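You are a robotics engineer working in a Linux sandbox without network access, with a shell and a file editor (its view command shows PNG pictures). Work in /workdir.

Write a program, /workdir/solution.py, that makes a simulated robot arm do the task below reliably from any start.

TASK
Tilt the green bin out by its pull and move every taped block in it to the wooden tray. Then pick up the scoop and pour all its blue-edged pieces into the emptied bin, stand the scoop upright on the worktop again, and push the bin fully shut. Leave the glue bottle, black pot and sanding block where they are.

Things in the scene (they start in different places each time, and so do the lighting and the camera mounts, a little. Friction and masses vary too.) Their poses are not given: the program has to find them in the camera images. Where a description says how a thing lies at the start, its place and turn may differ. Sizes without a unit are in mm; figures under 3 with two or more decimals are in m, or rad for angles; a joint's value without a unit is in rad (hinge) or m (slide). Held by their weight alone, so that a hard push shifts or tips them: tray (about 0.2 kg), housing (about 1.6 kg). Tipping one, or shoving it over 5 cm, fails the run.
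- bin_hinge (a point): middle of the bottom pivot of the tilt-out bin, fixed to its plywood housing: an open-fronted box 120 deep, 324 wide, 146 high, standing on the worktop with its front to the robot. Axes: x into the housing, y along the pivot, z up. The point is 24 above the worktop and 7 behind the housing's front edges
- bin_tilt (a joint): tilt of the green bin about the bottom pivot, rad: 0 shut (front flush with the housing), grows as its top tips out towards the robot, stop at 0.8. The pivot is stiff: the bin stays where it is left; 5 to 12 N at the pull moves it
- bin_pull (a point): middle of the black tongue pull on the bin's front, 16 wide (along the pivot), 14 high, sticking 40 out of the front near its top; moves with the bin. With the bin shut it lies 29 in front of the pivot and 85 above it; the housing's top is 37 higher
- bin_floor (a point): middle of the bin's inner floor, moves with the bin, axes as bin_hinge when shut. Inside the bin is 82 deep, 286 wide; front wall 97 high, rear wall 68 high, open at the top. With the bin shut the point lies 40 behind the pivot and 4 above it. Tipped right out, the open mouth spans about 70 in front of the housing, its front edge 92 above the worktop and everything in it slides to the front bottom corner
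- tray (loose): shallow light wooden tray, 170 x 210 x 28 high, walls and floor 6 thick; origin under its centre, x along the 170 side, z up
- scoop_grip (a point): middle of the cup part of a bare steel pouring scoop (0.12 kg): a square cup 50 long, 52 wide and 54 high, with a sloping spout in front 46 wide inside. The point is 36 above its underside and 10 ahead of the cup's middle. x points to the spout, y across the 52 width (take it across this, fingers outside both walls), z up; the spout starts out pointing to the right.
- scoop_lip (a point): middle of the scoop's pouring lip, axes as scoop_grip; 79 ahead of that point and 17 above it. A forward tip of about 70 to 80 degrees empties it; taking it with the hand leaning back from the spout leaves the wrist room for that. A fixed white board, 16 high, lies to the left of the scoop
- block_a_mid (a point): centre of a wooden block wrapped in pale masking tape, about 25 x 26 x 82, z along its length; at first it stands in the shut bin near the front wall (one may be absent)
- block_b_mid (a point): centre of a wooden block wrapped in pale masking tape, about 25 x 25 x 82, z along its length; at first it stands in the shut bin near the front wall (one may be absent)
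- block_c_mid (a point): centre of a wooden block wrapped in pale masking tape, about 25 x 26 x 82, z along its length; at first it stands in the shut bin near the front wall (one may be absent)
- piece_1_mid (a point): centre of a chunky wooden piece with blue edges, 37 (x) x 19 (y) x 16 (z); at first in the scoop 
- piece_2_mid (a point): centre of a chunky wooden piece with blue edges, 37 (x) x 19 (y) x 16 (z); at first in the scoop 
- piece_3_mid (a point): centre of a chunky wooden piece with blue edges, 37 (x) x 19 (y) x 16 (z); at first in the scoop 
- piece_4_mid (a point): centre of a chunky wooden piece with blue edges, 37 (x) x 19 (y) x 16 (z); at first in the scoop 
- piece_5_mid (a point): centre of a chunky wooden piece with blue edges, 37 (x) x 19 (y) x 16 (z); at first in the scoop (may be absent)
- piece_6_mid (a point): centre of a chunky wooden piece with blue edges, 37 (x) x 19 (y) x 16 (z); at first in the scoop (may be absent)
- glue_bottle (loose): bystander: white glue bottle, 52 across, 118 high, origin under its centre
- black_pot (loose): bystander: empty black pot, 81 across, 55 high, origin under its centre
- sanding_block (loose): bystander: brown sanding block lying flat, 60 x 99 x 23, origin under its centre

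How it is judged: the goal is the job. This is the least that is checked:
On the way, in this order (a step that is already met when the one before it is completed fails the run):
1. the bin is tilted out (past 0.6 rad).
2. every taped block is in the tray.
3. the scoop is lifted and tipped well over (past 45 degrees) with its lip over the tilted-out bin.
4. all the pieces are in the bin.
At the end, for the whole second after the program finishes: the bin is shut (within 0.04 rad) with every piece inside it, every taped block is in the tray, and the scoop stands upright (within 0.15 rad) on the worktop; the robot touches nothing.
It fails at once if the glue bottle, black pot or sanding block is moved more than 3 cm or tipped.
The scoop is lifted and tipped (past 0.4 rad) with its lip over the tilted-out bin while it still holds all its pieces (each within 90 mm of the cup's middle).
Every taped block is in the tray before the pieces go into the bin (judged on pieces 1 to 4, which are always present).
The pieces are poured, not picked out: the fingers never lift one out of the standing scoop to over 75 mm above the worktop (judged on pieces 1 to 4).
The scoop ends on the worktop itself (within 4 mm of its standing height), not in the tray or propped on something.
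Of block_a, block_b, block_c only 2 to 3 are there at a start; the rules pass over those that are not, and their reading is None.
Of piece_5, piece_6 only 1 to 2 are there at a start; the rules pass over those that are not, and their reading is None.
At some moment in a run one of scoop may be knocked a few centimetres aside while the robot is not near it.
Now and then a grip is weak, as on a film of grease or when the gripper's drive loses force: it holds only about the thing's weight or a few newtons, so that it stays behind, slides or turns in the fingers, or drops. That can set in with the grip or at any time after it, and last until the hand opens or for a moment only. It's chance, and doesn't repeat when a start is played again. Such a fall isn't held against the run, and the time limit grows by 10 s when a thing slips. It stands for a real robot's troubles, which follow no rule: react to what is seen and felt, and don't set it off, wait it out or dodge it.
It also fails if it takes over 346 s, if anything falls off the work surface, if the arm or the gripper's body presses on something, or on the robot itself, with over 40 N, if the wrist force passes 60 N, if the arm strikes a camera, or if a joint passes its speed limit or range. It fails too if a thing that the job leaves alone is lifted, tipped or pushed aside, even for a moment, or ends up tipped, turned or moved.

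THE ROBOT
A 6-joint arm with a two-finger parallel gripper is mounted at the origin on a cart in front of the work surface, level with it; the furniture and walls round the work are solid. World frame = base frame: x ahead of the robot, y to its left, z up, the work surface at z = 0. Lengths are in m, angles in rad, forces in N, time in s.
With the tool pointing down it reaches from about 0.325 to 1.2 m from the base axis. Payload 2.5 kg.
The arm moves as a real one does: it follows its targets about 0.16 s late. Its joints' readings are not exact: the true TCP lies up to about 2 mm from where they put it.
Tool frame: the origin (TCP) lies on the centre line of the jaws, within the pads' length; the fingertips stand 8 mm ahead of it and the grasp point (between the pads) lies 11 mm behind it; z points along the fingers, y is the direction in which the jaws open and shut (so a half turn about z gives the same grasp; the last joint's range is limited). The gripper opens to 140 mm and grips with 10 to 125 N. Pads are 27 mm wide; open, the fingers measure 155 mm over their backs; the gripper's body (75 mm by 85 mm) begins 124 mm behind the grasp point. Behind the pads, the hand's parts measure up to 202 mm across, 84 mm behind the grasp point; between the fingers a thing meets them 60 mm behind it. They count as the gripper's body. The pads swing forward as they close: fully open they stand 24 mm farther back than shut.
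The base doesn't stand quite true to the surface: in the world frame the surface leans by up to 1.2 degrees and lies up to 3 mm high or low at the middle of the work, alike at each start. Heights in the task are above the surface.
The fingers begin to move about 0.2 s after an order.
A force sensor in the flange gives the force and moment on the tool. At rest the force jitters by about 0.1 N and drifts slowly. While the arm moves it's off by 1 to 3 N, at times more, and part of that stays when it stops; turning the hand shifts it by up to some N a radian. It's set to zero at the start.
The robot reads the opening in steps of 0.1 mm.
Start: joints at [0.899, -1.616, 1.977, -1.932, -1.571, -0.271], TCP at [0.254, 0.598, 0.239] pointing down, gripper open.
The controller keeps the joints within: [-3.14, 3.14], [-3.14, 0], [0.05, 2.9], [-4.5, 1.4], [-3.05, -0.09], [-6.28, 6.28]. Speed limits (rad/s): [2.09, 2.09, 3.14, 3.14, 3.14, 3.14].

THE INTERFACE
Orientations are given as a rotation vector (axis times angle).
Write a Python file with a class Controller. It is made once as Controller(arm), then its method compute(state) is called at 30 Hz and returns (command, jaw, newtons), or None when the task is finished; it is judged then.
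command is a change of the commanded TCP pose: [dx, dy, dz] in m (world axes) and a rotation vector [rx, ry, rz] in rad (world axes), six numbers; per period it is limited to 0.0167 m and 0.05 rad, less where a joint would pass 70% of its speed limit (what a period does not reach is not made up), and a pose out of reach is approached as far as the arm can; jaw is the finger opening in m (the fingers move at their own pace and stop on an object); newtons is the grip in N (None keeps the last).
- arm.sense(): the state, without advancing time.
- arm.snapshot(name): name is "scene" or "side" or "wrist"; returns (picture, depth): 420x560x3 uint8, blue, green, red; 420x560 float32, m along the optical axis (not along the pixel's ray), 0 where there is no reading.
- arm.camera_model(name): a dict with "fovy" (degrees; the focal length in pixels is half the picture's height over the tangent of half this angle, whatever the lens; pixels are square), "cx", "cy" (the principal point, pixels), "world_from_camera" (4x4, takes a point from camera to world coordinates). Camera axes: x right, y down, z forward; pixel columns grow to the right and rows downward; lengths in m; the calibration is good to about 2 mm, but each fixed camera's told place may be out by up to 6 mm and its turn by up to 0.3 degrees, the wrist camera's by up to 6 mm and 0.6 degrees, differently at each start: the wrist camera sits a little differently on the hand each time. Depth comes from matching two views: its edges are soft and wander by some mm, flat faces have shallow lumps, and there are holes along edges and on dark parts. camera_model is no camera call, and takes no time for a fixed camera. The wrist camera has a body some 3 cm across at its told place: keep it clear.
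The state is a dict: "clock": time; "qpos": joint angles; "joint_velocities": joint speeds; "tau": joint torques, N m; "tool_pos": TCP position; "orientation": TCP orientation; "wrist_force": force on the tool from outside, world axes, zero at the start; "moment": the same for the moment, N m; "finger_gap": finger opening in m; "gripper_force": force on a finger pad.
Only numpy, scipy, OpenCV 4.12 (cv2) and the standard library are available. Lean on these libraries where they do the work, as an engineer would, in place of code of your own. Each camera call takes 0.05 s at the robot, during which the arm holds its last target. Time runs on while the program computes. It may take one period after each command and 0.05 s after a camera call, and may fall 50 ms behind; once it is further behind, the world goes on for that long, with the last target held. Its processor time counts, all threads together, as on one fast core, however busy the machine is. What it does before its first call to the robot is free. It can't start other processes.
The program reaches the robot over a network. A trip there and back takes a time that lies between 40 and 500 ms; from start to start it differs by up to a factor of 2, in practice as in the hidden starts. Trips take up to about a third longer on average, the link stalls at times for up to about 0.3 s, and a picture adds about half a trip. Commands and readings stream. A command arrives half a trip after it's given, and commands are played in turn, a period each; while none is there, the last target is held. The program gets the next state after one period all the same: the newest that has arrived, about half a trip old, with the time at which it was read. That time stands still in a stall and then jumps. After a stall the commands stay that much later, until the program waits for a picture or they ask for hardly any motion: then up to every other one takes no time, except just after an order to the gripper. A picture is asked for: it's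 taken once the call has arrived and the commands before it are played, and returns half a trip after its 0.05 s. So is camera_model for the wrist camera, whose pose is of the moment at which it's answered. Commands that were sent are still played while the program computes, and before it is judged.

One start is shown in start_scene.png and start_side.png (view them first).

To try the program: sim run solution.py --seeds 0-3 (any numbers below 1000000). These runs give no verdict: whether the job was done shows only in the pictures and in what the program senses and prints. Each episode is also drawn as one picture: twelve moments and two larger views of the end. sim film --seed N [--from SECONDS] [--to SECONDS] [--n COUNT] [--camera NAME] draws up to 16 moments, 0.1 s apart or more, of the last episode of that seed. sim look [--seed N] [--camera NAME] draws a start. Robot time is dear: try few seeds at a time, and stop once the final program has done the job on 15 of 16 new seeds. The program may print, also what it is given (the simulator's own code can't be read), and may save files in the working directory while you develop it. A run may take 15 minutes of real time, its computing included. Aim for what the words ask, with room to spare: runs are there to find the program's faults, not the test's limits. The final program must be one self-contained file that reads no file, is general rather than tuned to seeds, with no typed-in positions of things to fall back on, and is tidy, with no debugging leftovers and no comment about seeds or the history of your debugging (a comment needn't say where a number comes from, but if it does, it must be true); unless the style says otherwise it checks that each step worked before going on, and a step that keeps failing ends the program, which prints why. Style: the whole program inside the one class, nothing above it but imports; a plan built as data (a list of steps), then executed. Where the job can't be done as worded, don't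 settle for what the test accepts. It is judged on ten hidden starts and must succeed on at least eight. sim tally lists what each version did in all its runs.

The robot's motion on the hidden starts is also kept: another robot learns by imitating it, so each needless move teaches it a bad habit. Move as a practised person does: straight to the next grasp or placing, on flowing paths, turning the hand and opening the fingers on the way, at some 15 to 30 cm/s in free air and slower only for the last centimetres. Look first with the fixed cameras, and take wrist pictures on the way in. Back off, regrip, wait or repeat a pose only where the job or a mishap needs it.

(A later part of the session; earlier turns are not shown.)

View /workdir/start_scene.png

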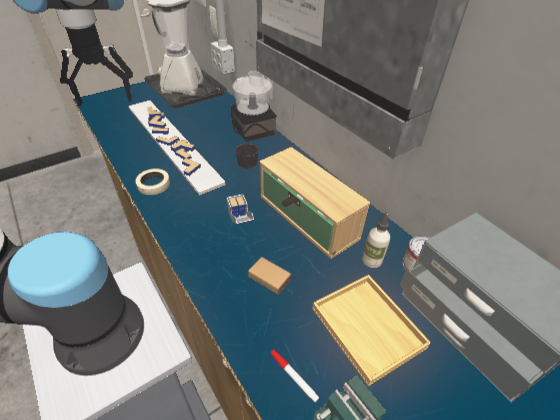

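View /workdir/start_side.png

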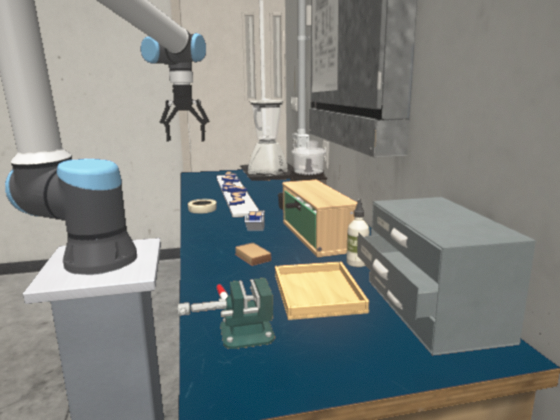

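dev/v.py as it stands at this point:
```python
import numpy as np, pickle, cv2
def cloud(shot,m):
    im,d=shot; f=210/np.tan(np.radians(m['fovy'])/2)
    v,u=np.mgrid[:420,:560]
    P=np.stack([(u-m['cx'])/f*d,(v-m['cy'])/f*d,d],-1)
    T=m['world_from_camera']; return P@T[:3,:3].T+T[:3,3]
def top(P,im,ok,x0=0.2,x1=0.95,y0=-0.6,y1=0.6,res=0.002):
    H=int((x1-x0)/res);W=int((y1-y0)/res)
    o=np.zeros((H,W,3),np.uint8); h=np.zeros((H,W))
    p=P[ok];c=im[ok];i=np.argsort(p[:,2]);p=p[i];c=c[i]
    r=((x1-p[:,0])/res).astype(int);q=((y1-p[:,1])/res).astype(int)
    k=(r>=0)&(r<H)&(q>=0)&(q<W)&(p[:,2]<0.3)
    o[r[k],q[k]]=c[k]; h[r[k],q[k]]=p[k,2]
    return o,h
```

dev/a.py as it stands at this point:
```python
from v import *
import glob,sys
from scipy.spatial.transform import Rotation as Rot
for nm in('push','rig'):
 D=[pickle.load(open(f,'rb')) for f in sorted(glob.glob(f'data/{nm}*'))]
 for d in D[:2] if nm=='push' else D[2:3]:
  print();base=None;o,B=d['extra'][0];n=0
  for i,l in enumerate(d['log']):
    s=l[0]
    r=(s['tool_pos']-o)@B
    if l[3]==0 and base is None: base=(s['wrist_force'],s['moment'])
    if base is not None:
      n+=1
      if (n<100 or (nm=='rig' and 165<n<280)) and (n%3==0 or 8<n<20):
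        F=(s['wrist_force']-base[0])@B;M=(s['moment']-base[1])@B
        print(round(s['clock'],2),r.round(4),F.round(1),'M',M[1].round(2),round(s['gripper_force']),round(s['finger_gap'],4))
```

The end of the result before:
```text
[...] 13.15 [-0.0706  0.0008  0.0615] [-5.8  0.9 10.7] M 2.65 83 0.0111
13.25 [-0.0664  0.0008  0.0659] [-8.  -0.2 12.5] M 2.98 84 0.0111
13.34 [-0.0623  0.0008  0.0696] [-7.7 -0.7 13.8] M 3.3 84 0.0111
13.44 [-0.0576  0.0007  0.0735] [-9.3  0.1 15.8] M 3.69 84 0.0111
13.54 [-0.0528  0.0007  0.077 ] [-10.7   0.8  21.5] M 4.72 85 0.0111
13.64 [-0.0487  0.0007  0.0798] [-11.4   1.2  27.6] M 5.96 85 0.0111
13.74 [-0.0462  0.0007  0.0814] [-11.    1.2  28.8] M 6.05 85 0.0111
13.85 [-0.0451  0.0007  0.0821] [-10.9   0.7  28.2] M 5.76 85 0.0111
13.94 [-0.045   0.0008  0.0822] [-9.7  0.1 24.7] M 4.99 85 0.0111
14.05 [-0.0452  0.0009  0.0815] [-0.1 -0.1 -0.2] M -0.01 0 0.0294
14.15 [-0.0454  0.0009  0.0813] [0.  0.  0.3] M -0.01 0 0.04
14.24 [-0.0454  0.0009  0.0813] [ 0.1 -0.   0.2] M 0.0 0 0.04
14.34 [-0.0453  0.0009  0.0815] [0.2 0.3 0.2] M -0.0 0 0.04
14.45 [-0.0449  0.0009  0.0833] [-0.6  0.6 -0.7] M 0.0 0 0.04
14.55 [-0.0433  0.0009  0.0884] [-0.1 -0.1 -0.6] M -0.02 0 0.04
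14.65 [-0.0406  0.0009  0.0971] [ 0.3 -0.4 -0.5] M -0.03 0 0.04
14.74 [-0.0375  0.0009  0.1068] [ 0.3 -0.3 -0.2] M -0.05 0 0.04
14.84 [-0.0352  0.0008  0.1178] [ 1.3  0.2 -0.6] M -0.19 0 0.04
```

```bash
cd /workdir; cat > dev/a.py <<'E'
from v import *
import glob
D=[pickle.load(open(f,'rb')) for f in sorted(glob.glob('data/open*'))]
cv2.imwrite('pics/a.png',np.vstack([np.hstack([d['shots'][k][1][0] for d in D[:3]]) for k in (4,5)]))
E
python3 dev/a.py
```

View /workdir/pics/a.png

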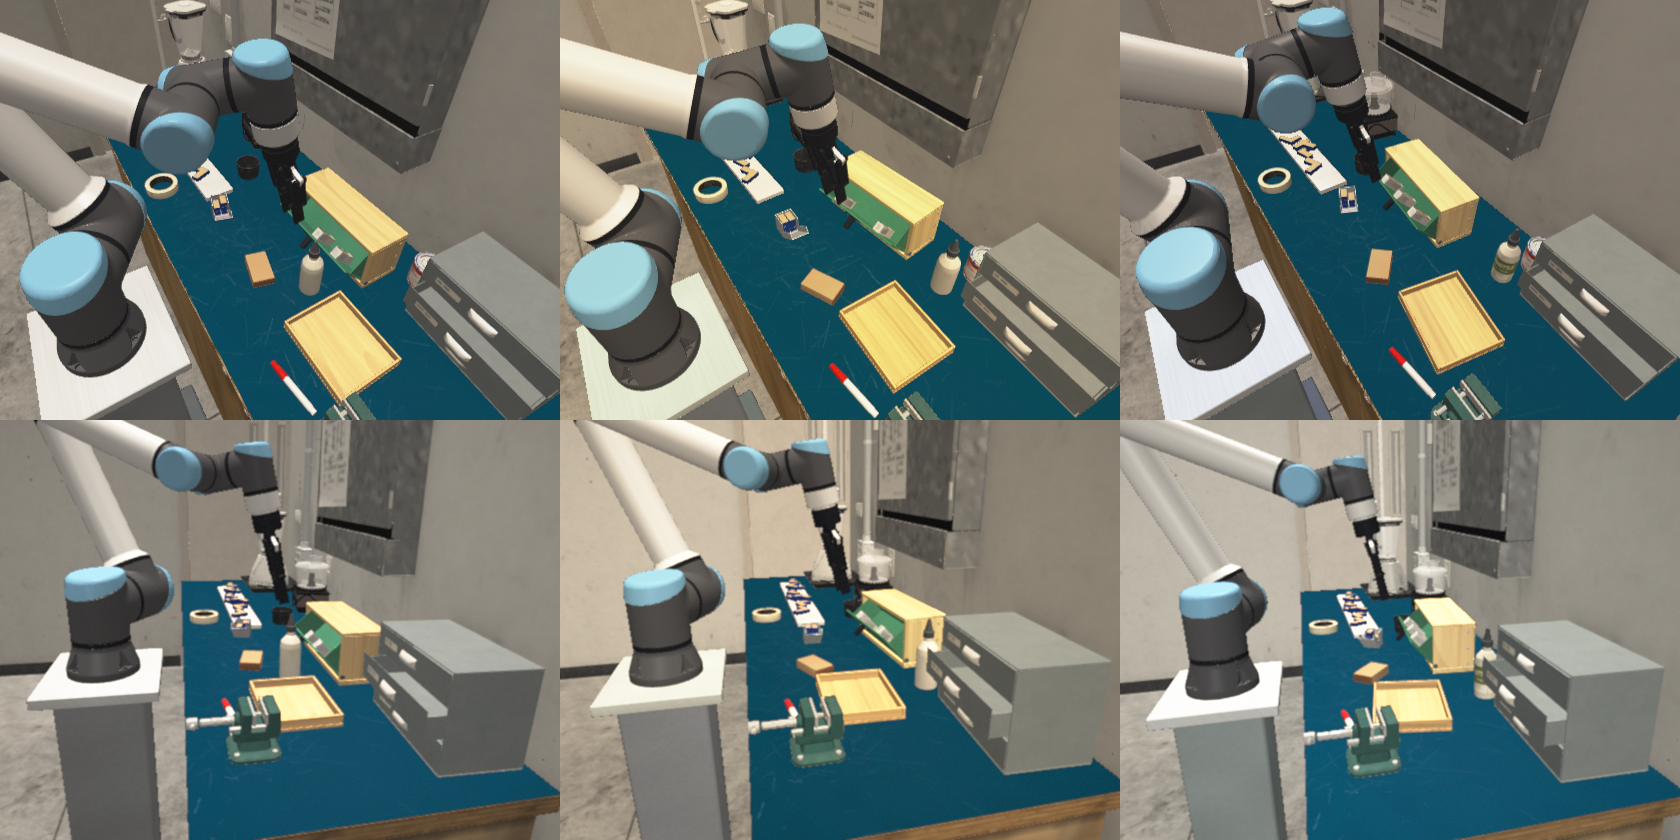

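```bash
cd /workdir; cat > solution.py <<'E'
from collections import Counter, namedtuple

import cv2
import numpy as np
from scipy.optimize import least_squares
from scipy.spatial.transform import Rotation, Slerp


class Controller:
    """Empties the tilt-out bin into the tray, refills it from the scoop and shuts it.

    All poses are in the bench frame: the world frame turned and shifted so that the
    worktop is z = 0. The plan's steps are generators that yield one command per period.
    """

    class Mishap(Exception):
        """A step did not have the result it should have."""

    class Frame(namedtuple("Frame", "pos rot")):
        """A pose, which is also a coordinate frame."""

        def to_bench(self, points):
            return np.asarray(points) @ self.rot.as_matrix().T + self.pos

        def to_local(self, points):
            return (np.asarray(points) - self.pos) @ self.rot.as_matrix()

        def shifted(self, x=0.0, y=0.0, z=0.0):
            """Moved along its own axes."""
            return self._replace(pos=self.to_bench([x, y, z]))

        def raised(self, z):
            return self._replace(pos=self.pos + [0, 0, z])

        def at_height(self, z):
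            return self.raised(z - self.pos[2])

        def pitched(self, angle):
            """Turned about its own y axis."""
            return self._replace(rot=self.rot * Rotation.from_euler("y", angle))

        @property
        def yaw(self):
            side = self.rot.apply([0, 1, 0])
            return np.arctan2(-side[0], side[1])

    Step = namedtuple("Step", "name action resume_at tries")
    Leg = namedtuple("Leg", "pose speed jaw", defaults=[None])
    View = namedtuple("View", "points colour valid crisp depth")
    Grasp = namedtuple("Grasp", "pose width corners level_lean way_out")

    # Motion.
    PERIOD = 1 / 30
    FAST, NEAR, SLOW = 0.27, 0.16, 0.07
    TURN_RATE = 1.2
    BLEND = np.hanning(15) / np.hanning(15).sum()
    CARRY_HEIGHT = 0.165
    BUMP_FORCE = 25.0

    # Hand and arm (UR10e).
    PAD_HALF_WIDTH = 0.0135
    PAD_REAR_END = -0.081       # tool z, fully open
    WRIST_TO_TCP, WRIST_LINK, WRIST_OFFSET, SHOULDER_HEIGHT = 0.3517, 0.1199, 0.1742, 0.1807
    FOLD_LIMIT = 0.20           # least distance from wrist to shoulder

    # Grip forces: light wherever the thing should yield in the pads rather than jam.
    PULL_GRIP, PUSH_GRIP, BLOCK_GRIP, SCOOP_GRIP = 25, 80, 14, 20

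    # Housing and bin, relative to the hinge.
    HOUSING_SIZE = np.array([0.120, 0.324])
    HOUSING_HEIGHT, HINGE_HEIGHT, HINGE_TO_MIDDLE = 0.146, 0.024, 0.0505
    PULL_POINT = np.array([-0.0415, 0, 0.085])
    PULL_WIDTH = 0.015
    BIN_HALF_WIDTH, BIN_FLOOR, FULL_TILT = 0.143, 0.004, 0.8

    # Tray and blocks.
    TRAY_SIZE = np.array([0.170, 0.210])
    TRAY_FLOOR = 0.006
    BLOCK_SIDE, BLOCK_LENGTH = 0.025, 0.082

    # Scoop, relative to its grip point.
    SCOOP_WIDTH, SCOOP_BACK, SCOOP_GRIP_HEIGHT = 0.052, -0.035, 0.036
    SCOOP_LIP = np.array([0.079, 0.017])
    SPOUT_SLOPE = 0.65

    def __init__(self, arm):
        self.arm = arm
        self.plan = [
            self.Step("survey", self.survey, "survey", 3),
            self.Step("tilt the bin out", self.open_bin, "tilt the bin out", 4),
            self.Step("move the blocks", self.move_blocks, "move the blocks", 6),
            self.Step("check the tray", self.check_tray, "move the blocks", 3),
            self.Step("take the scoop", self.take_scoop, "take the scoop", 4),
            self.Step("pour", self.pour, "take the scoop", 4),
            self.Step("stand the scoop", self.stand_scoop, "check the worktop", 2),
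            self.Step("check the worktop", self.check_worktop, "check the worktop", 6),
            self.Step("shut the bin", self.shut_bin, "shut the bin", 4),
        ]
        self.script = self.execute()
        self.state = None
        self.bench = None           # turn from the bench frame to the world
        self.tool = None            # commanded TCP pose
        self.jaw, self.grip = 0.14, self.BLOCK_GRIP
        self.open_jaw = self.jaw    # opening to return to when letting go
        self.held_width = None
        self.way_out = []           # legs with which the next move begins
        self.bin_view = None        # wrist view of the bin, until the hand moves again
        self.block_count = None
        self.taken_in_tray = []     # tray y of what already lies in the tray

    def compute(self, state):
        self.state = state
        return next(self.script, None)

    def execute(self):
        """Runs the plan. After a mishap it resumes at the step named for that."""
        names = [step.name for step in self.plan]
        failures = Counter()
        index = 0
        while index < len(self.plan):
            step = self.plan[index]
            try:
                yield from step.action() or ()
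                index += 1
            except self.Mishap as mishap:
                failures[step.name] += 1
                print(f"{self.state['clock']:.1f} s, {step.name}: {mishap}")
                if failures[step.name] >= step.tries:
                    print(f"Stopping: '{step.name}' failed {step.tries} times.")
                    return
                index = names.index(step.resume_at)
        print("Done.")

    # ------------------------------------------------------------------ steps

    def survey(self):
        """Finds the worktop, housing, tray and scoop, and calibrates the wrist camera."""
        self.models = {name: self.arm.camera_model(name) for name in ("scene", "side", "wrist")}
        world = self.Frame(np.zeros(3), Rotation.identity())
        shots = {name: self.arm.snapshot(name) for name in self.models}
        planes = [self.fit_worktop(self.unproject(name, shots[name], self.told_pose(name, world)))
                  for name in ("scene", "side")]
        self.bench = self.turn_onto(np.mean(planes, axis=0))
        world = self.Frame(np.zeros(3), self.bench.inv())
        self.scene_camera = self.told_pose("scene", world)
        self.tool = self.Frame(world.to_bench(self.state["tool_pos"]),
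                               world.rot * Rotation.from_rotvec(self.state["orientation"]))
        self.calibrate_wrist(shots["wrist"], self.told_pose("wrist", world))

        self.first_view = view = self.look_scene(shots["scene"])
        self.hinge = self.spot_housing(view)
        self.tray = self.spot_tray(view)
        self.scoop = self.spot_scoop(view)
        if self.scoop is None:
            raise self.Mishap("no upright scoop in view")

    def open_bin(self):
        """Draws the pull along its arc; it pivots between the pads as the bin tilts."""
        yield from self.inspect_bin()
        yield from self.swing_bin(self.FULL_TILT, lambda tilt: 0.48 * tilt, self.PULL_GRIP)
        yield from self.inspect_bin()
        if self.tilt < self.FULL_TILT - 0.07:
            raise self.Mishap(f"the bin is out by only {self.tilt:.2f} rad")

    def move_blocks(self):
        """Carries the blocks in the bin, and any that were dropped, to the tray."""
        yield from self.inspect_bin()
        grasps, strays = self.block_grasps(self.bin_view), []
        if self.block_count is None:
            if not 2 <= len(grasps) <= 3:
                raise self.Mishap(f"{len(grasps)} blocks seen in the bin")
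            self.block_count = len(grasps)
        else:
            view = self.look_scene()
            if self.count_in_tray(view) + len(grasps) < self.block_count:
                strays = self.spot_strays(view)
        for grasp in grasps:
            yield from self.pick(grasp)
            yield from self.lay_in_tray(grasp)
        for spot in strays:
            grasp = yield from self.stray_grasp(spot)
            yield from self.pick(grasp)
            yield from self.lay_in_tray(grasp)

    def check_tray(self):
        """Counts the blocks in the tray once the hand has reached the scoop."""
        yield from self.hover_at_scoop()
        count = self.count_in_tray(self.look_scene())
        if count < self.block_count:
            raise self.Mishap(f"only {count} of {self.block_count} blocks are in the tray")

    def take_scoop(self):
        """Grips the cup across its width, the hand leaning back from the spout."""
        yield from self.hover_at_scoop()
        view = self.look_wrist()
        scoop = self.spot_scoop(view, self.scoop)
        if scoop is None:
            self.scoop = self.spot_scoop(self.look_scene(), self.scoop) or self.scoop
            raise self.Mishap("no upright scoop under the hand")
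        self.scoop = scoop
        points = view.points[view.crisp]
        others = points[~self.on_scoop(points)]
        jaw = self.SCOOP_WIDTH + 0.018
        grasp = self.roomiest([self.scoop_grasp(lean) for lean in (0.6, 0.7, 0.5, 0.4, 0.3)],
                              jaw, others)
        yield from self.move(self.Leg(grasp.shifted(z=-0.045), self.NEAR, jaw),
                             self.Leg(grasp, self.SLOW), guarded=True)
        yield from self.close_on(self.SCOOP_WIDTH, self.SCOOP_GRIP)
        self.scoop_in_hand = self.Frame(grasp.to_local(scoop.pos), grasp.rot.inv() * scoop.rot)

    def pour(self):
        """Tips the scoop along the bin's mouth until the wrist camera sees it empty."""
        over_bin = self.Frame(self.hinge.to_bench([-0.048, 0.065, 0.156]),
                              Rotation.from_euler("z", self.hinge.yaw - np.pi / 2 + 0.07))
        legs = [self.Leg(self.hand_for(pose), speed) for pose, speed in
                zip(self.scoop_lift(), (self.SLOW, self.NEAR, self.FAST))]
        legs.append(self.Leg(self.hand_for(over_bin.pitched(0.15)), self.NEAR))
        for tip in (1.4, 1.6, 1.75):
            legs += [self.Leg(self.hand_for(over_bin.pitched(pitch)), 0.012)
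                     for pitch in (tip - 0.35, tip)]
            yield from self.move(*legs)
            yield from self.hold(0.3)
            if self.scoop_is_empty():
                return
            legs = []
        yield from self.stand_scoop()
        raise self.Mishap("pieces are stuck in the scoop")

    def stand_scoop(self):
        """Rights the scoop on the way back and sets it down where it stood."""
        low, middle, high = map(self.hand_for, self.scoop_lift())
        down = self.hand_for(self.scoop.raised(0.001))
        yield from self.move(self.Leg(high, self.FAST), self.Leg(middle, self.FAST),
                             self.Leg(low, self.NEAR), self.Leg(down, 0.04))
        yield from self.let_go(0.13)

    def check_worktop(self):
        """Makes sure that the scoop stands, and puts any spilled piece in the bin."""
        yield from self.inspect_bin()
        view = self.look_scene()
        scoop = self.spot_scoop(view, self.scoop)
        if scoop is None:
            raise self.Mishap("the scoop does not stand upright on the worktop")
        self.scoop = scoop
        strays = self.spot_strays(view)
        for spot in strays:
            yield from self.pick((yield from self.stray_grasp(spot)))
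            drop = self.Frame(self.hinge.to_bench([-0.04, 0, 0.085]), self.hand(self.hinge.yaw, 0.2))
            yield from self.move(self.Leg(drop.shifted(z=-0.06), self.FAST), self.Leg(drop, self.NEAR))
            yield from self.let_go(self.CARRY_HEIGHT)
        if strays:
            raise self.Mishap(f"{len(strays)} spilled pieces had to be gathered")

    def shut_bin(self):
        """Pushes the bin home by its pull, gripping hard and turning the hand with it.

        The housing is too light to take a plain push: it rocks and slides before the
        pivot yields. A firm grip passes a turning moment instead. The push goes a little
        past shut to take up the give in the fingers.
        """
        yield from self.inspect_bin()
        tilt = self.tilt
        lead = next((lead for lead in np.arange(0, -0.3, -0.02)
                     if self.unfolded(self.pull_grasp(tilt, tilt + lead))), -0.3)
        yield from self.swing_bin(-0.07, lambda tilt: tilt + lead, self.PUSH_GRIP, lift=0.0015)
        yield from self.inspect_bin()
        if self.tilt > 0.025:
            raise self.Mishap(f"the bin is still out by {self.tilt:.3f} rad")

    # ------------------------------------------------------------------ skills

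    def inspect_bin(self):
        """Measures the hinge pose and the tilt from in front of and above the bin."""
        if self.bin_view is None:
            pose = self.Frame(self.hinge.to_bench([-0.122, 0, 0.175]), self.hand(self.hinge.yaw, 0.22))
            yield from self.move(self.Leg(pose, self.FAST, 0.045))
            yield from self.hold(0.13)
            view = self.look_wrist()
            self.hinge = self.fit_housing(view)
            self.tilt, self.wall_face = self.fit_front_wall(view)
            self.bin_view = view

    def pull_grasp(self, tilt, lean):
        pull = self.hinge.pitched(-tilt).to_bench(self.PULL_POINT)
        return self.Frame(pull, self.hand(self.hinge.yaw, lean)).shifted(z=0.004)

    def swing_bin(self, target, lean_at, force, lift=0.0):
        """Takes the pull round the hinge to the target tilt, rising by `lift` on the way."""
        tilts = np.linspace(self.tilt, target, 10)
        grasp, *arc = [self.pull_grasp(tilt, lean_at(tilt)).raised(lift * min(k / 4, 1))
                       for k, tilt in enumerate(tilts)]
        yield from self.move(self.Leg(grasp.shifted(z=-0.05), self.FAST, 0.038),
                             self.Leg(grasp.shifted(z=-0.015), self.NEAR),
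                             self.Leg(grasp, self.SLOW), guarded=True)
        yield from self.close_on(self.PULL_WIDTH, force)
        yield from self.move(*[self.Leg(pose, 0.06) for pose in arc])
        yield from self.let_go(self.tool.pos[2] + 0.05)

    def pick(self, grasp):
        entry = grasp.pose.shifted(z=-self.run_to_height(grasp.pose, self.CARRY_HEIGHT))
        yield from self.move(self.Leg(entry, self.FAST, min(grasp.width + 0.026, 0.14)),
                             self.Leg(grasp.pose.shifted(z=-0.025), self.FAST),
                             self.Leg(grasp.pose, self.SLOW), guarded=True)
        yield from self.close_on(grasp.width, self.BLOCK_GRIP)
        self.way_out = [self.Leg(grasp.pose._replace(pos=grasp.pose.pos + share * grasp.way_out), speed)
                        for share, speed in ((0.15, self.SLOW + 0.03), (1, self.FAST))]

    def lay_in_tray(self, grasp):
        """Lays the held block in a free lane of the tray, as level as the elbow allows."""
        def room(lane):
            return min([0.034] + [abs(lane - y) for y in self.taken_in_tray])

        lane = max((-0.048, 0, 0.048, -0.024, 0.024, -0.064, 0.064), key=room)
        floor = self.TRAY_FLOOR + (self.BLOCK_SIDE if room(lane) < 0.03 else 0)
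        yaw = self.tray.yaw - (np.pi / 2 if grasp.width > 2.5 * self.BLOCK_SIDE else 0)
        tips = [[side * self.PAD_HALF_WIDTH, 0, self.fingertip(grasp.width)] for side in (-1, 1)]
        for lean in np.linspace(min(grasp.level_lean, 0.85), 0, 18):
            rot = self.hand(yaw, lean)
            pos = self.tray.to_bench([0, lane, 0]) - rot.apply(grasp.corners).mean(axis=0)
            pos[2] = floor + 0.004 - rot.apply(np.vstack([grasp.corners, tips]))[:, 2].min()
            place = self.Frame(pos, rot)
            if self.unfolded(place, margin=0.02):
                break
        yield from self.move(self.Leg(place.at_height(self.CARRY_HEIGHT), self.FAST),
                             self.Leg(place.raised(0.015), self.FAST), self.Leg(place, self.SLOW))
        self.open_jaw = grasp.width + 0.014
        yield from self.let_go(self.CARRY_HEIGHT, straight_up=True)
        self.taken_in_tray += [lane - self.BLOCK_SIDE / 2, lane, lane + self.BLOCK_SIDE / 2]

    def stray_grasp(self, spot):
        """Looks at a dropped block or piece from above and chooses how to take it."""
        above = self.Frame(np.r_[spot[:2] - [0.04, 0], 0.19], self.hand(0, 0.1))
        yield from self.move(self.Leg(above, self.FAST, 0.09))
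        yield from self.hold(0.13)
        view = self.look_wrist()
        points = view.points[view.crisp]
        near = np.linalg.norm(points[:, :2] - spot[:2], axis=1) < 0.08
        fresh = points[near & (abs(points[:, 2] - spot[2]) < 0.007) & ~self.is_green(view.colour[view.crisp])]
        tops = [fresh[blob] for blob in self.blobs(fresh[:, :2], 0.002, 150)]
        if not tops:
            raise self.Mishap("the dropped thing is not where the scene camera saw it")
        top = min(tops, key=lambda top: np.linalg.norm(top[:, :2].mean(axis=0) - spot[:2]))
        middle, (length, width), yaw = self.rectangle(top[:, :2])
        height = np.median(top[:, 2])
        depth = min(height, self.BLOCK_SIDE)
        thing = self.Frame(np.r_[middle, height - depth / 2], Rotation.from_euler("z", yaw))
        if width > 0.045:
            raise self.Mishap("the dropped thing is too wide to be a block or a piece")
        poses = []
        for lean in (0, 0.35, 0.7):
            for heading in sorted((yaw, yaw + np.pi), key=lambda a: -np.cos(a + 0.5)):
                tip = height - depth + 0.004 + self.PAD_HALF_WIDTH * np.sin(lean)
                pose = self.Frame(np.r_[middle, tip], self.hand(heading, lean))
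                poses.append(pose.shifted(z=-self.fingertip(width)))
        mine = np.all(abs(thing.to_local(points)[:, :2]) < [length / 2 + 0.004, width / 2 + 0.004], axis=1)
        pose = self.roomiest(poses, width + 0.028, points[~mine & (points[:, 2] > height - depth + 0.004)])
        corners = thing.to_bench(self.box_corners([length, width, 2 * min(height, 0.082) - depth
                                                   if height > 0.07 else depth]))
        axis = pose.rot.apply([0, 0, 1])
        return self.Grasp(pose, width + 0.002, pose.to_local(corners), np.arccos(np.clip(-axis[2], -1, 1)),
                          -axis * self.run_to_height(pose, self.CARRY_HEIGHT))

    def hover_at_scoop(self):
        pose = self.scoop_grasp(0.6).shifted(x=-0.005, z=-0.135)
        if np.linalg.norm(pose.pos - self.tool.pos) > 0.005:
            yield from self.move(self.Leg(pose, self.FAST, 0.09))
            yield from self.hold(0.13)

    def scoop_grasp(self, lean):
        return self.Frame(self.scoop.pos, self.hand(self.scoop.yaw, lean)).shifted(z=0.011)

    def scoop_lift(self):
        """Three scoop poses from just off the worktop to carrying height, clear of the bin's rim."""
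        outline = self.hinge.to_local(self.scoop.to_bench(
            [[x, y, 0] for x in (self.SCOOP_BACK, self.SCOOP_LIP[0]) for y in (-0.035, 0.035)]))
        by_bin = outline[abs(outline[:, 1]) < self.BIN_HALF_WIDTH + 0.03]
        back = self.hinge.rot.apply([-max([0, *(by_bin[:, 0] + 0.095)]), 0, 0])
        clear = self.scoop._replace(pos=self.scoop.pos + back)
        return self.scoop.raised(0.01), clear.raised(0.03), clear.at_height(0.17)

    def hand_for(self, scoop):
        """The TCP pose that puts the held scoop at the given pose."""
        rot = scoop.rot * self.scoop_in_hand.rot.inv()
        return self.Frame(scoop.pos - rot.apply(self.scoop_in_hand.pos), rot)

    # ------------------------------------------------------------------ motion

    def command(self, pose):
        change = np.r_[self.bench.apply(pose.pos - self.tool.pos),
                       self.bench.apply((pose.rot * self.tool.rot.inv()).as_rotvec())]
        self.tool = pose
        return change, self.jaw, self.grip

    def hold(self, seconds):
        for _ in range(round(seconds / self.PERIOD)):
            yield self.command(self.tool)

    def move(self, *legs, guarded=False):
        """Runs through the legs without stopping, their corners and speed changes smoothed."""
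        legs, self.way_out, self.bin_view = [*self.way_out, *legs], [], None
        positions = np.array([self.tool.pos] + [leg.pose.pos for leg in legs])
        rotations = Rotation.concatenate([self.tool.rot] + [leg.pose.rot for leg in legs])
        travel = np.linalg.norm(np.diff(positions, axis=0), axis=1) / [leg.speed for leg in legs]
        turn = (rotations[1:] * rotations[:-1].inv()).magnitude() / self.TURN_RATE
        knots = np.r_[0, np.cumsum(np.maximum(travel, turn) + 1e-4)]
        pad = len(self.BLEND) - 3
        times = np.clip(np.arange(-pad, np.ceil(knots[-1] / self.PERIOD) + pad + 2) * self.PERIOD, 0, knots[-1])
        quats = Slerp(knots, rotations)(times).as_quat()
        quats[1:] *= np.cumprod(np.sign(np.sum(quats[1:] * quats[:-1], axis=1)))[:, None]
        channels = [np.interp(times, knots, axis) for axis in positions.T] + [*quats.T, times]
        samples = np.array([np.convolve(channel, self.BLEND, "valid") for channel in channels]).T
        path = [self.Frame(row[:3], Rotation.from_quat(row[3:7])) for row in samples]

        resting_force = self.state["wrist_force"]
        for k, pose in enumerate(path):
            leg = legs[min(np.searchsorted(knots, samples[k, 7], "right"), len(legs)) - 1]
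            if leg.jaw is not None:
                self.jaw = self.open_jaw = leg.jaw
            if guarded and np.linalg.norm(self.state["wrist_force"] - resting_force) > self.BUMP_FORCE:
                for earlier in reversed(path[max(k - 25, 0):k]):
                    yield self.command(earlier)
                self.plan_way_out(self.CARRY_HEIGHT)
                raise self.Mishap("the hand bumped into something")
            yield self.command(pose)
            yield from self.check_grip()

    def close_on(self, width, force):
        """Closes gently, checks that something of that width is held, then tightens."""
        self.jaw, self.grip = 0.0, min(force, self.PULL_GRIP)
        for _ in range(round(2.5 / self.PERIOD)):
            yield self.command(self.tool)
            if self.state["gripper_force"] > 0.5 * self.grip or self.state["finger_gap"] < 0.4 * width:
                break
        gap = self.state["finger_gap"]
        if abs(gap - width) > 0.008:
            yield from self.let_go(self.CARRY_HEIGHT)
            raise self.Mishap(f"the fingers closed to {gap * 1000:.0f} mm, not {width * 1000:.0f} mm")
        while self.grip < force:
            self.grip = min(self.grip + 7, force)
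            yield self.command(self.tool)
        self.held_width = gap

    def check_grip(self):
        if self.held_width and self.state["finger_gap"] < self.held_width - 0.008:
            yield from self.let_go(self.CARRY_HEIGHT)
            raise self.Mishap("the thing slipped out of the fingers")

    def let_go(self, height, straight_up=False):
        """Opens the fingers; the next move will begin by withdrawing to that height."""
        self.jaw, self.held_width = self.open_jaw, None
        yield from self.hold(0.2)
        self.plan_way_out(height, straight_up)

    def plan_way_out(self, height, straight_up=False):
        run = self.run_to_height(self.tool, height)
        end = self.tool.at_height(height) if straight_up else self.tool.shifted(z=-run)
        start = self.tool._replace(pos=0.8 * self.tool.pos + 0.2 * end.pos)
        self.way_out = [self.Leg(start, self.NEAR), self.Leg(end, self.FAST)] if run > 0 else []

    # ------------------------------------------------------------------ hand geometry

    @staticmethod
    def hand(yaw, lean):
        """Pointing down with the camera side towards `yaw`, the wrist leaning back from it."""
        return Rotation.from_euler("ZYX", [yaw, -lean, np.pi])

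    @staticmethod
    def fingertip(gap):
        """Tool z of the fingertips, which swing back as the hand opens."""
        return 0.008 - 0.024 * (gap / 0.14) ** 2.4

    @staticmethod
    def run_to_height(pose, height):
        """How far back along its axis the hand has to go to reach that height."""
        return max(height - pose.pos[2], 0) / max(-pose.rot.apply([0, 0, 1])[2], 0.5)

    def unfolded(self, pose, margin=0.0):
        """Whether the arm reaches the pose without folding its wrist against its shoulder."""
        axis = self.bench.apply(pose.rot.apply([0, 0, 1]))
        wrist = self.bench.apply(pose.pos) - self.WRIST_TO_TCP * axis
        radius = np.hypot(*wrist[:2])
        if radius < 1.5 * self.WRIST_OFFSET:
            return False
        pan = np.arctan2(wrist[1], wrist[0]) - np.arcsin(self.WRIST_OFFSET / radius)
        side = np.array([-np.sin(pan), np.cos(pan), 0])
        link = np.cross(axis, side)
        forearm_end = wrist - self.WRIST_LINK * link / np.linalg.norm(link) - self.WRIST_OFFSET * side
        return np.linalg.norm(forearm_end - [0, 0, self.SHOULDER_HEIGHT]) > self.FOLD_LIMIT + margin

    def clearance(self, pose, gap, points):
        """Distance from the points to the space the open hand sweeps on its way to the pose."""
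        tip, half = self.fingertip(gap), gap / 2
        boxes = [((0, half, -0.3), (0.014, half + 0.008, tip)),
                 ((0, 0, -0.3), (0.02, half + 0.015, tip - 0.06)),
                 ((0, 0, -0.3), (0.02, max(half + 0.031, 0.064), tip - 0.076)),
                 ((0, 0, -0.3), (0.043, 0.043, -0.135)),
                 ((0, 0, -0.3), (0.095, 0.043, -0.19))]
        local = pose.to_local(points[::5])
        local[:, :2] = abs(local[:, :2])
        gaps = np.min([np.maximum(low - local, local - high).max(axis=1) for low, high in np.array(boxes)], axis=0)
        return np.partition(gaps, 3)[3] if len(gaps) > 3 else np.inf

    def roomiest(self, poses, gap, points):
        """The first of the grasp poses that has room to spare, else the one with the most."""
        scored = [(min(self.clearance(pose, gap, points), 0.007), -k)
                  for k, pose in enumerate(poses) if self.unfolded(pose)]
        if not scored or max(scored)[0] < -0.002:
            raise self.Mishap("there is no room for the fingers")
        return poses[-max(scored)[1]]

    # ------------------------------------------------------------------ cameras

    def told_pose(self, name, world):
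        matrix = self.models[name]["world_from_camera"]
        return self.Frame(world.to_bench(matrix[:3, 3]), world.rot * Rotation.from_matrix(matrix[:3, :3]))

    def unproject(self, name, shot, camera):
        """A point for every pixel; `crisp` leaves out the smears along depth edges."""
        picture, depth = shot
        model = self.models[name]
        focal = depth.shape[0] / 2 / np.tan(np.radians(model["fovy"]) / 2)
        rows, cols = np.indices(depth.shape)
        local = np.dstack([(cols - model["cx"]) / focal * depth, (rows - model["cy"]) / focal * depth, depth])
        valid, window = depth > 0, np.ones((3, 3), np.uint8)
        spread = cv2.dilate(depth, window) - cv2.erode(np.where(valid, depth, np.float32(9)), window)
        return self.View(camera.to_bench(local), picture.astype(np.int16), valid,
                         valid & (spread < 0.02 * depth), depth)

    def calibrate_wrist(self, shot, camera):
        """Finds the camera's place on the hand from the open pads' faces in its picture."""
        def commonest(values):
            if len(values) < 15:
                raise self.Mishap("the wrist camera does not see the pads")
            grid = np.arange(values.min(), values.max() + 0.0002, 0.0002)
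            return grid[np.exp(-0.5 * ((values[:, None] - grid) / 0.0008) ** 2).sum(axis=0).argmax()]

        mount = self.Frame(self.tool.to_local(camera.pos), self.tool.rot.inv() * camera.rot)
        view = self.unproject("wrist", shot, mount)
        x, y, z = view.points[view.valid & (view.depth < 0.25)].T
        errors = []
        for side in (1, -1):
            finger = (abs(side * y - 0.072) < 0.014) & (abs(x) < 0.025)
            pad = finger & (abs(z + 0.048) < 0.02)
            face = commonest(y[pad])
            behind_face = side * (y - face)
            edge = commonest(x[pad & (behind_face > 0.002)])
            end = commonest(z[finger & (abs(z - self.PAD_REAR_END) < 0.012)
                              & (abs(behind_face - 0.0025) < 0.0015) & (x < edge - 0.001)])
            errors.append([edge - self.PAD_HALF_WIDTH, face, end - self.PAD_REAR_END])
        self.mount = mount._replace(pos=mount.pos - np.mean(errors, axis=0))

    def look_scene(self, shot=None):
        view = self.unproject("scene", shot or self.arm.snapshot("scene"), self.scene_camera)
        plane = self.fit_worktop(view)
        view.points[..., 2] -= view.points[..., :2] @ plane[:2] + plane[2]
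        return view

    def look_wrist(self):
        """A wrist view without the fingers, levelled about the TCP; also corrects the hand's height."""
        view = self.unproject("wrist", self.arm.snapshot("wrist"), self.mount)
        fingers = (abs(view.points[..., 0]) < 0.05) & (view.points[..., 2] < 0.025)
        view = view._replace(points=self.tool.to_bench(view.points),
                             valid=view.valid & ~fingers, crisp=view.crisp & ~fingers)
        plane = self.fit_worktop(view)
        level = self.Frame(self.tool.pos, self.turn_onto(plane))
        self.tool = self.tool.raised(-plane @ [*self.tool.pos[:2], 1])
        return view._replace(points=level.to_local(view.points) + self.tool.pos)

    # ------------------------------------------------------------------ fitting

    def fit_worktop(self, view):
        """The worktop as z = a x + b y + c, from its blue pixels."""
        points, colour = view.points[::3, ::3], view.colour[::3, ::3]
        points = points[view.crisp[::3, ::3] & (abs(points[..., 2]) < 0.03) & (colour[..., 0] > colour[..., 2] + 10)]
        if len(points) < 300:
            raise self.Mishap("too little of the worktop is in view")
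        design, keep = np.c_[points[:, :2], np.ones(len(points))], slice(None)
        for tolerance in (0.012, 0.006, 0.004, 0.004):
            plane = np.linalg.lstsq(design[keep], points[keep, 2], rcond=None)[0]
            keep = abs(design @ plane - points[:, 2]) < tolerance
        return plane

    @staticmethod
    def turn_onto(plane):
        """The least turn that takes z to the plane's normal."""
        return Rotation.align_vectors([[-plane[0], -plane[1], 1]], [[0, 0, 1]])[0]

    @staticmethod
    def is_green(colour):
        return colour[..., 1] > 1.2 * colour[..., 2]

    @staticmethod
    def box_corners(size):
        return (np.indices((2, 2, 2)).reshape(3, -1).T - 0.5) * size

    @staticmethod
    def blobs(xy, cell, least):
        """Index arrays of the connected groups of at least `least` points."""
        if len(xy) < least:
            return []
        cells = tuple(((xy - xy.min(axis=0)) / cell).astype(int).T + 2)
        grid = np.zeros([axis.max() + 3 for axis in cells], np.uint8)
        grid[cells] = 1
        labels = cv2.connectedComponents(cv2.morphologyEx(grid, cv2.MORPH_CLOSE, np.ones((3, 3))))[1][cells]
        return [np.flatnonzero(labels == label) for label in np.flatnonzero(np.bincount(labels) >= least)]

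    @staticmethod
    def rectangle(xy):
        """Middle, (long, short) sides and heading of the long side, within a quarter turn of x."""
        middle, sides, degrees = cv2.minAreaRect(xy.astype(np.float32))
        if sides[0] < sides[1]:
            sides, degrees = sides[::-1], degrees + 90
        return np.array(middle), np.array(sides), np.radians((degrees + 90) % 180 - 90)

    def fit_outline(self, xy, size, guess, noise):
        """The frame of a rectangle of about that size through outline points, and their misfit."""
        def frame(p):
            return self.Frame(np.r_[p[:2], 0], Rotation.from_euler("z", p[2]))

        def misfit(p):
            return (abs(frame(p).to_local(points)[:, :2]) - size / 2).max(axis=1) - p[3]

        points = np.c_[xy, np.zeros(len(xy))]
        fit = least_squares(misfit, [*guess.pos[:2], guess.yaw, -0.003], loss="cauchy", f_scale=noise,
                            x_scale=[1, 1, 8, 1])
        return frame(fit.x), np.median(abs(fit.fun))

    @staticmethod
    def ridge(xy, headings, offsets, tolerance):
        """The line through the most points: heading, offset to its left, and which points."""
        edges = np.arange(offsets[0], offsets[1], tolerance / 2)
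        votes = [np.convolve(np.histogram(xy @ [-np.sin(a), np.cos(a)], edges)[0], [1, 2, 2, 1], "same")
                 for a in headings]
        best, slot = np.unravel_index(np.argmax(votes), np.shape(votes))
        across = xy @ [-np.sin(headings[best]), np.cos(headings[best])]
        on_line = abs(across - edges[slot]) < tolerance
        return headings[best], across[on_line].mean() if on_line.any() else edges[slot], on_line

    # ------------------------------------------------------------------ finding things

    def hinge_of(self, housing):
        return housing.shifted(x=-self.HINGE_TO_MIDDLE, z=self.HINGE_HEIGHT)

    def frame_across(self, middle, heading):
        """A frame whose y axis lies along the heading and whose x axis points away from the robot."""
        return self.Frame(np.r_[middle, 0], Rotation.from_euler("z", heading % np.pi - np.pi / 2))

    def spot_housing(self, view):
        points = view.points[view.crisp & (abs(view.points[..., 2] - self.HOUSING_HEIGHT) < 0.007)]
        tops = [self.rectangle(points[blob, :2]) for blob in self.blobs(points[:, :2], 0.004, 300)]
        for middle, sides, heading in tops:
            if abs(sides[::-1] - self.HOUSING_SIZE).max() < 0.03:
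                return self.hinge_of(self.frame_across(middle, heading))
        raise self.Mishap("no housing in view")

    def fit_housing(self, view):
        top = view.valid & (abs(view.points[..., 2] - self.HOUSING_HEIGHT) < 0.005)
        top = cv2.morphologyEx(top.astype(np.uint8), cv2.MORPH_OPEN, np.ones((3, 3)))
        if top.sum() < 3000:
            raise self.Mishap("the housing's top is not in view")
        contours = cv2.findContours(top, cv2.RETR_EXTERNAL, cv2.CHAIN_APPROX_NONE)[0]
        cols, rows = max(contours, key=cv2.contourArea)[:, 0].T
        inner = (rows > 2) & (cols > 2) & (cols < top.shape[1] - 3)
        housing, misfit = self.fit_outline(view.points[rows[inner], cols[inner], :2], self.HOUSING_SIZE,
                                           self.hinge.shifted(x=self.HINGE_TO_MIDDLE), 0.001)
        if misfit > 0.002:
            raise self.Mishap("the housing's outline is unclear")
        return self.hinge_of(housing)

    def fit_front_wall(self, view):
        """The bin's tilt, and how far behind the hinge the visible face of its front wall lies."""
        x, y, z = self.hinge.to_local(view.points[view.valid & self.is_green(view.colour)]).T
        wall = (abs(abs(y) - 0.08) < 0.05) & (abs(np.hypot(x, z) - 0.057) < 0.037) & (z > 0) & (x < 0.004)
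        if wall.sum() < 100:
            raise self.Mishap("the bin's front is not in view")
        tilt, offset, _ = self.ridge(np.c_[z, -x][wall][::2], np.arange(-0.04, 0.86, 0.004), (-0.005, 0.014), 0.0012)
        return tilt, -offset

    def block_grasps(self, view):
        """Grasps for the blocks that lie on the tilted bin's front wall, from right to left."""
        wall = self.hinge.pitched(-self.tilt).shifted(x=self.wall_face)
        points = wall.to_local(view.points[view.crisp & ~self.is_green(view.colour)])
        x, y, z = points.T
        faces = points[(abs(x - 0.027) < 0.008) & (abs(y) < self.BIN_HALF_WIDTH) & (z > 0) & (z < 0.11)]
        grasps = []
        for blob in self.blobs(faces[:, 1:], 0.002, 250):
            (z, y), (length, width), skew = self.rectangle(faces[blob][:, [2, 1]])
            if abs(skew) > np.pi / 4:       # fallen over sideways: take it by its ends
                length, width, skew = width, length, skew - np.sign(skew) * np.pi / 2
            block = self.Frame(wall.to_bench([self.BLOCK_SIDE / 2, y, z]),
                               wall.rot * Rotation.from_euler("x", -skew))
            # The pads' lower corners stop just short of the wall, and their upper ones of the floor.
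            along = max(length / 2 - 0.027, self.BIN_FLOOR + 0.015 - z)
            lean = np.interp(z + along, [0.02, 0.055], [0.42, 0.2])
            corner = self.Frame(block.to_bench([0.0035 - self.BLOCK_SIDE / 2, 0, along]),
                                block.rot * self.hand(0, lean - self.tilt))
            pose = corner.shifted(x=self.PAD_HALF_WIDTH, z=-self.fingertip(width))
            corners = block.to_bench(self.box_corners([self.BLOCK_SIDE, width, length + 0.002]))
            way_out = self.hinge.rot.apply([-np.tan(0.52), 0, 1]) * (0.135 - corners[:, 2].min())
            level_lean = lean + np.pi / 2 - self.tilt if length > width else 0
            grasps.append((y, self.Grasp(pose, width + 0.001, pose.to_local(corners), level_lean, way_out)))
        return [grasp for _, grasp in sorted(grasps, key=lambda entry: entry[0])]

    def spot_tray(self, view):
        wood = view.points[view.valid & (view.colour[..., 2] > view.colour[..., 0] + 35)]
        floors = wood[abs(wood[:, 2] - self.TRAY_FLOOR) < 0.006]
        for blob in self.blobs(floors[:, :2], 0.004, 1500):
            middle, sides, heading = self.rectangle(floors[blob, :2])
            if abs(sides[::-1] - self.TRAY_SIZE).max() < 0.045:
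                guess = self.frame_across(middle, heading)
                rim = wood[(abs(wood[:, 2] - 0.024) < 0.007)
                           & np.all(abs(guess.to_local(wood)[:, :2]) < self.TRAY_SIZE / 2 + 0.025, axis=1)]
                return self.fit_outline(rim[:, :2], self.TRAY_SIZE, guess, 0.003)[0]
        raise self.Mishap("no tray in view")

    def count_in_tray(self, view):
        """Counts blocks by the volume that stands on the tray's floor, and notes where they lie."""
        cell, inner = 0.005, self.TRAY_SIZE / 2 - 0.014
        points = self.tray.to_local(view.points[view.valid])
        points = points[np.all(abs(points[:, :2]) < inner, axis=1) & (abs(points[:, 2] - 0.062) < 0.038)]
        heights = np.zeros((2 * inner / cell).astype(int) + 1)
        np.maximum.at(heights, tuple(((points[:, :2] + inner) / cell).astype(int).T), points[:, 2] - self.TRAY_FLOOR)
        heights = cv2.morphologyEx(heights, cv2.MORPH_OPEN, np.ones((3, 3)))
        self.taken_in_tray = list((np.flatnonzero(heights.any(axis=0)) + 0.5) * cell - inner[1])
        self.vol = heights.sum() * cell ** 2 / (self.BLOCK_SIDE ** 2 * self.BLOCK_LENGTH)
        return round(self.vol)

    def spot_scoop(self, view, last=None):
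        """The upright scoop's grip frame, recognised by its size and its sloping spout, or None."""
        points = view.points[view.crisp & (abs(view.points[..., 2] - 0.045) < 0.026) & ~self.is_green(view.colour)]
        if last is not None:
            points = points[np.linalg.norm(points - last.pos, axis=1) < 0.2]
        best, best_share = None, 0.15
        for blob in self.blobs(points[:, :2], 0.008, 100):
            cloud = points[blob]
            middle, (length, width), heading = self.rectangle(cloud[:, :2])
            if abs(length - 0.114) > 0.022 or abs(width - self.SCOOP_WIDTH) > 0.018:
                continue
            for yaw in (heading, heading + np.pi):
                scoop = self.Frame(np.r_[middle, self.SCOOP_GRIP_HEIGHT], Rotation.from_euler("z", yaw))
                scoop = scoop.shifted(x=-(self.SCOOP_BACK + self.SCOOP_LIP[0]) / 2)
                local = scoop.to_local(cloud)
                share = np.mean((abs(self.above_spout(local)) < 0.005) & (local[:, 0] > 0.02))
                if share > best_share:
                    best, best_share = scoop, share
        return best

    def above_spout(self, local):
        return (local[:, [0, 2]] - self.SCOOP_LIP) @ [-np.sin(self.SPOUT_SLOPE), np.cos(self.SPOUT_SLOPE)]

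    def on_scoop(self, points):
        return np.all(abs(self.scoop.to_local(points) - [0.022, 0, 0]) < [0.066, 0.034, 0.04], axis=1)

    def scoop_is_empty(self):
        """Looks into the held scoop, and measures from its spout how it now sits in the fingers."""
        view = self.unproject("wrist", self.arm.snapshot("wrist"), self.mount)
        points = view.points[view.crisp]
        local = self.scoop_in_hand.to_local(points)
        strip = (abs(local[:, 1]) < 0.016) & (np.linalg.norm(local, axis=1) < 0.105) & (points[:, 2] > -0.07)
        profile = local[strip][:, [0, 2]]
        slope, offset, on_spout = self.ridge(profile[::3], self.SPOUT_SLOPE + np.arange(-0.6, 0.6, 0.01),
                                             (-0.08, 0.0), 0.0012)
        if on_spout.sum() > 400:
            along = np.array([np.cos(slope), np.sin(slope)])
            end = np.percentile(profile[::3][on_spout] @ along, 99) + 0.002
            lip = end * along + offset * np.array([-along[1], along[0]])
            seen = self.Frame(self.scoop_in_hand.to_bench([lip[0], 0, lip[1]]), self.scoop_in_hand.rot)
            seen = seen.pitched(self.SPOUT_SLOPE - slope).shifted(x=-self.SCOOP_LIP[0], z=-self.SCOOP_LIP[1])
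            self.dbg = (self.scoop_in_hand.to_local(seen.pos), slope - self.SPOUT_SLOPE, on_spout.sum())
            if np.linalg.norm(seen.pos - self.scoop_in_hand.pos) > 0.004 or abs(slope - self.SPOUT_SLOPE) > 0.05:
                self.scoop_in_hand = seen
        local = self.scoop_in_hand.to_local(points)
        inside = np.all(abs(local - [0.02, 0, 0.002]) < [0.047, 0.017, 0.027], axis=1)
        self.dbg2 = np.sum(inside & (self.above_spout(local) > 0.008))
        return self.dbg2 < 150

    def spot_strays(self, view):
        """The tops of small things that now lie on the worktop and did not at first."""
        self.scoop = self.spot_scoop(view, self.scoop) or self.scoop
        nearer = view.valid & self.first_view.valid & (self.first_view.depth - view.depth > 0.011)
        nearer = cv2.morphologyEx(nearer.astype(np.uint8), cv2.MORPH_OPEN, np.ones((3, 3))) > 0
        points = view.points[nearer & (abs(view.points[..., 2] - 0.05) < 0.04) & ~self.is_green(view.colour)]
        x, y, z = self.hinge.pitched(-self.tilt).to_local(points).T
        in_bin = (abs(y) < 0.18) & ((x > -0.018) | (abs(y) < 0.035) & (z > 0.06) & (x > -0.062))
        in_tray = np.all(abs(self.tray.to_local(points)[:, :2]) < self.TRAY_SIZE / 2 + 0.006, axis=1)
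        points = points[~in_bin & ~in_tray & ~self.on_scoop(points)]
        return [np.r_[points[blob, :2].mean(axis=0), np.percentile(points[blob, 2], 80)]
                for blob in self.blobs(points[:, :2], 0.004, 30)]
E
cat > dev/wrap.py <<'E'


import pickle as _pk, traceback as _tb
_C = Controller
class _Arm:
    def __init__(s, arm, c): s.a=arm; s.c=c
    def camera_model(s,n): return s.a.camera_model(n)
    def sense(s): return s.a.sense()
    def snapshot(s,n):
        r=s.a.snapshot(n); c=s.c
        c._shots.append(dict(name=n,shot=r,clock=c.state['clock'],state=c.state,mem={k:_pack(v) for k,v in c.__dict__.items() if k in('tool','hinge','tray','scoop','mount','scene_camera','scoop_in_hand','tilt','wall_face','models','bench')}))
        return r
def _pack(v): return ('F',v.pos.copy(),v.rot.as_quat()) if isinstance(v,_C.Frame) else v
class Controller(_C):
    def __init__(s,arm):
        s._shots=[];s._log=[];s._id=int(arm.camera_model('scene')['world_from_camera'][0,3]*1e5);s._note=[]
        super().__init__(_Arm(arm,s));s._peak={};s._step=None
        s.plan=[p._replace(action=s._w(p)) for p in s.plan]
    def _w(s,p):
        def f():
            s._step=p.name;s._note.append(f"[{p.name} {s.state['clock']:.1f}]");return p.action()
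        return f
    def _save(s):
        print('id',s._id,' '.join(s._note));print('peaks',{k:round(v) for k,v in s._peak.items()})
        _pk.dump(dict(shots=s._shots,log=s._log),open(f'data/r{s._id}.pkl','wb'))
    def compute(s,st):
        try: r=super().compute(st)
        except Exception: print(_tb.format_exc());r=None
        f=np.linalg.norm(st['wrist_force']);s._peak[s._step]=max(s._peak.get(s._step,0),f)
        if s.tool is not None:s._log.append((st,_pack(s.tool),s.jaw,s._step,s.held_width))
        if r is None or f>45: s._save()
        if r is not None: r=s._inject(r)
        return r
    def _inject(s,r): return r
    def fit_housing(s,v):
        h=super().fit_housing(v);s._note.append(f'H({h.pos[0]:.4f},{h.pos[1]:.4f},{h.yaw:.3f})');return h
    def fit_front_wall(s,v):
        r=super().fit_front_wall(v);s._note.append(f'tilt {r[0]:.3f}/{r[1]*1000:.1f}');return r
    def block_grasps(s,v):
        r=super().block_grasps(v);s._note.append('blocks '+str([round(g.width*1000) for g in r]));return r
    def count_in_tray(s,v):
        r=super().count_in_tray(v);s._note.append(f'tray {r} {getattr(s,"vol",0):.2f}');return r
    def spot_scoop(s,v,l=None):
        r=super().spot_scoop(v,l);s._note.append('S(None)' if r is None else f'S({r.pos[0]:.3f},{r.pos[1]:.3f},{r.yaw:.2f})');return r
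    def scoop_is_empty(s):
        a=s.scoop_in_hand;r=super().scoop_is_empty();b=s.scoop_in_hand
        s._note.append(f'empty {r} moved {(a.to_local(b.pos)*1000).round(1)} {(a.rot.inv()*b.rot).magnitude():.2f} {getattr(s,"dbg","")} {getattr(s,"dbg2","")}');return r
    def close_on(s,w,f):
        yield from super().close_on(w,f);s._note.append(f'gap {s.held_width*1000:.1f}')
E
cat > dev/off.py <<'E'
import sys;sys.path.insert(0,'.')
import pickle,glob,time,numpy as np,cv2
from solution import Controller as C
from scipy.spatial.transform import Rotation
class Arm:
    def __init__(s,d):s.d=d
    def camera_model(s,n):return s.d[n][1]
    def snapshot(s,n):return s.d[n][0]
def restore(sh,first=None):
    class A:
        def snapshot(s,n):return sh['shot']
    c=C(A())
    for k,v in sh['mem'].items(): setattr(c,k,C.Frame(v[1],Rotation.from_quat(v[2])) if isinstance(v,tuple) and v[0]=='F' else v)
    if first: c.first_view=c.look_scene(first['shot'])
    return c
if __name__=='__main__':
  for f in sorted(glob.glob('data/start*')):
    d=pickle.load(open(f,'rb'));c=C(Arm(d));c.state=d['state'];t=time.time()
    try:c.survey()
    except C.Mishap as e:print(e);continue
    print(round(time.time()-t,2),c.bench.as_rotvec().round(4),[(x.pos[:2].round(3),round(x.yaw,2)) for x in(c.hinge,c.tray,c.scoop)],c.count_in_tray(c.first_view))
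E
python3 dev/off.py
```

```text
0.27 [0.0233 0.0017 0.    ] [(array([0.598, 0.091]), np.float64(-0.11)), (array([ 0.457, -0.26 ]), np.float64(-0.18)), (array([0.437, 0.197]), np.float64(1.13))] 0
0.19 [0.0154 0.0033 0.    ] [(array([ 0.614, -0.042]), np.float64(-0.01)), (array([ 0.458, -0.297]), np.float64(0.01)), (array([0.601, 0.409]), np.float64(-2.08))] 0
0.19 [0.023  0.0077 0.    ] [(array([0.564, 0.042]), np.float64(-0.11)), (array([ 0.455, -0.269]), np.float64(0.09)), (array([ 0.387, -0.022]), np.float64(-1.3))] 0
0.23 [0.021  0.0048 0.    ] [(array([0.638, 0.041]), np.float64(0.12)), (array([ 0.47, -0.27]), np.float64(-0.04)), (array([ 0.395, -0.052]), np.float64(-1.22))] 0
0.18 [0.0189 0.0053 0.    ] [(array([ 0.623, -0.016]), np.float64(-0.1)), (array([ 0.439, -0.241]), np.float64(0.02)), (array([0.394, 0.006]), np.float64(1.88))] 0
0.24 [0.0192 0.0073 0.    ] [(array([ 0.626, -0.003]), np.float64(-0.09)), (array([ 0.449, -0.273]), np.float64(-0.13)), (array([0.417, 0.019]), np.float64(-1.93))] 0
0.23 [0.0201 0.0019 0.    ] [(array([0.562, 0.062]), np.float64(-0.05)), (array([ 0.475, -0.236]), np.float64(-0.07)), (array([ 0.434, -0.011]), np.float64(-1.16))] 0
0.21 [0.0203 0.0054 0.    ] [(array([0.601, 0.06 ]), np.float64(-0.07)), (array([ 0.48 , -0.314]), np.float64(0.12)), (array([0.365, 0.037]), np.float64(-1.65))] 0
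```

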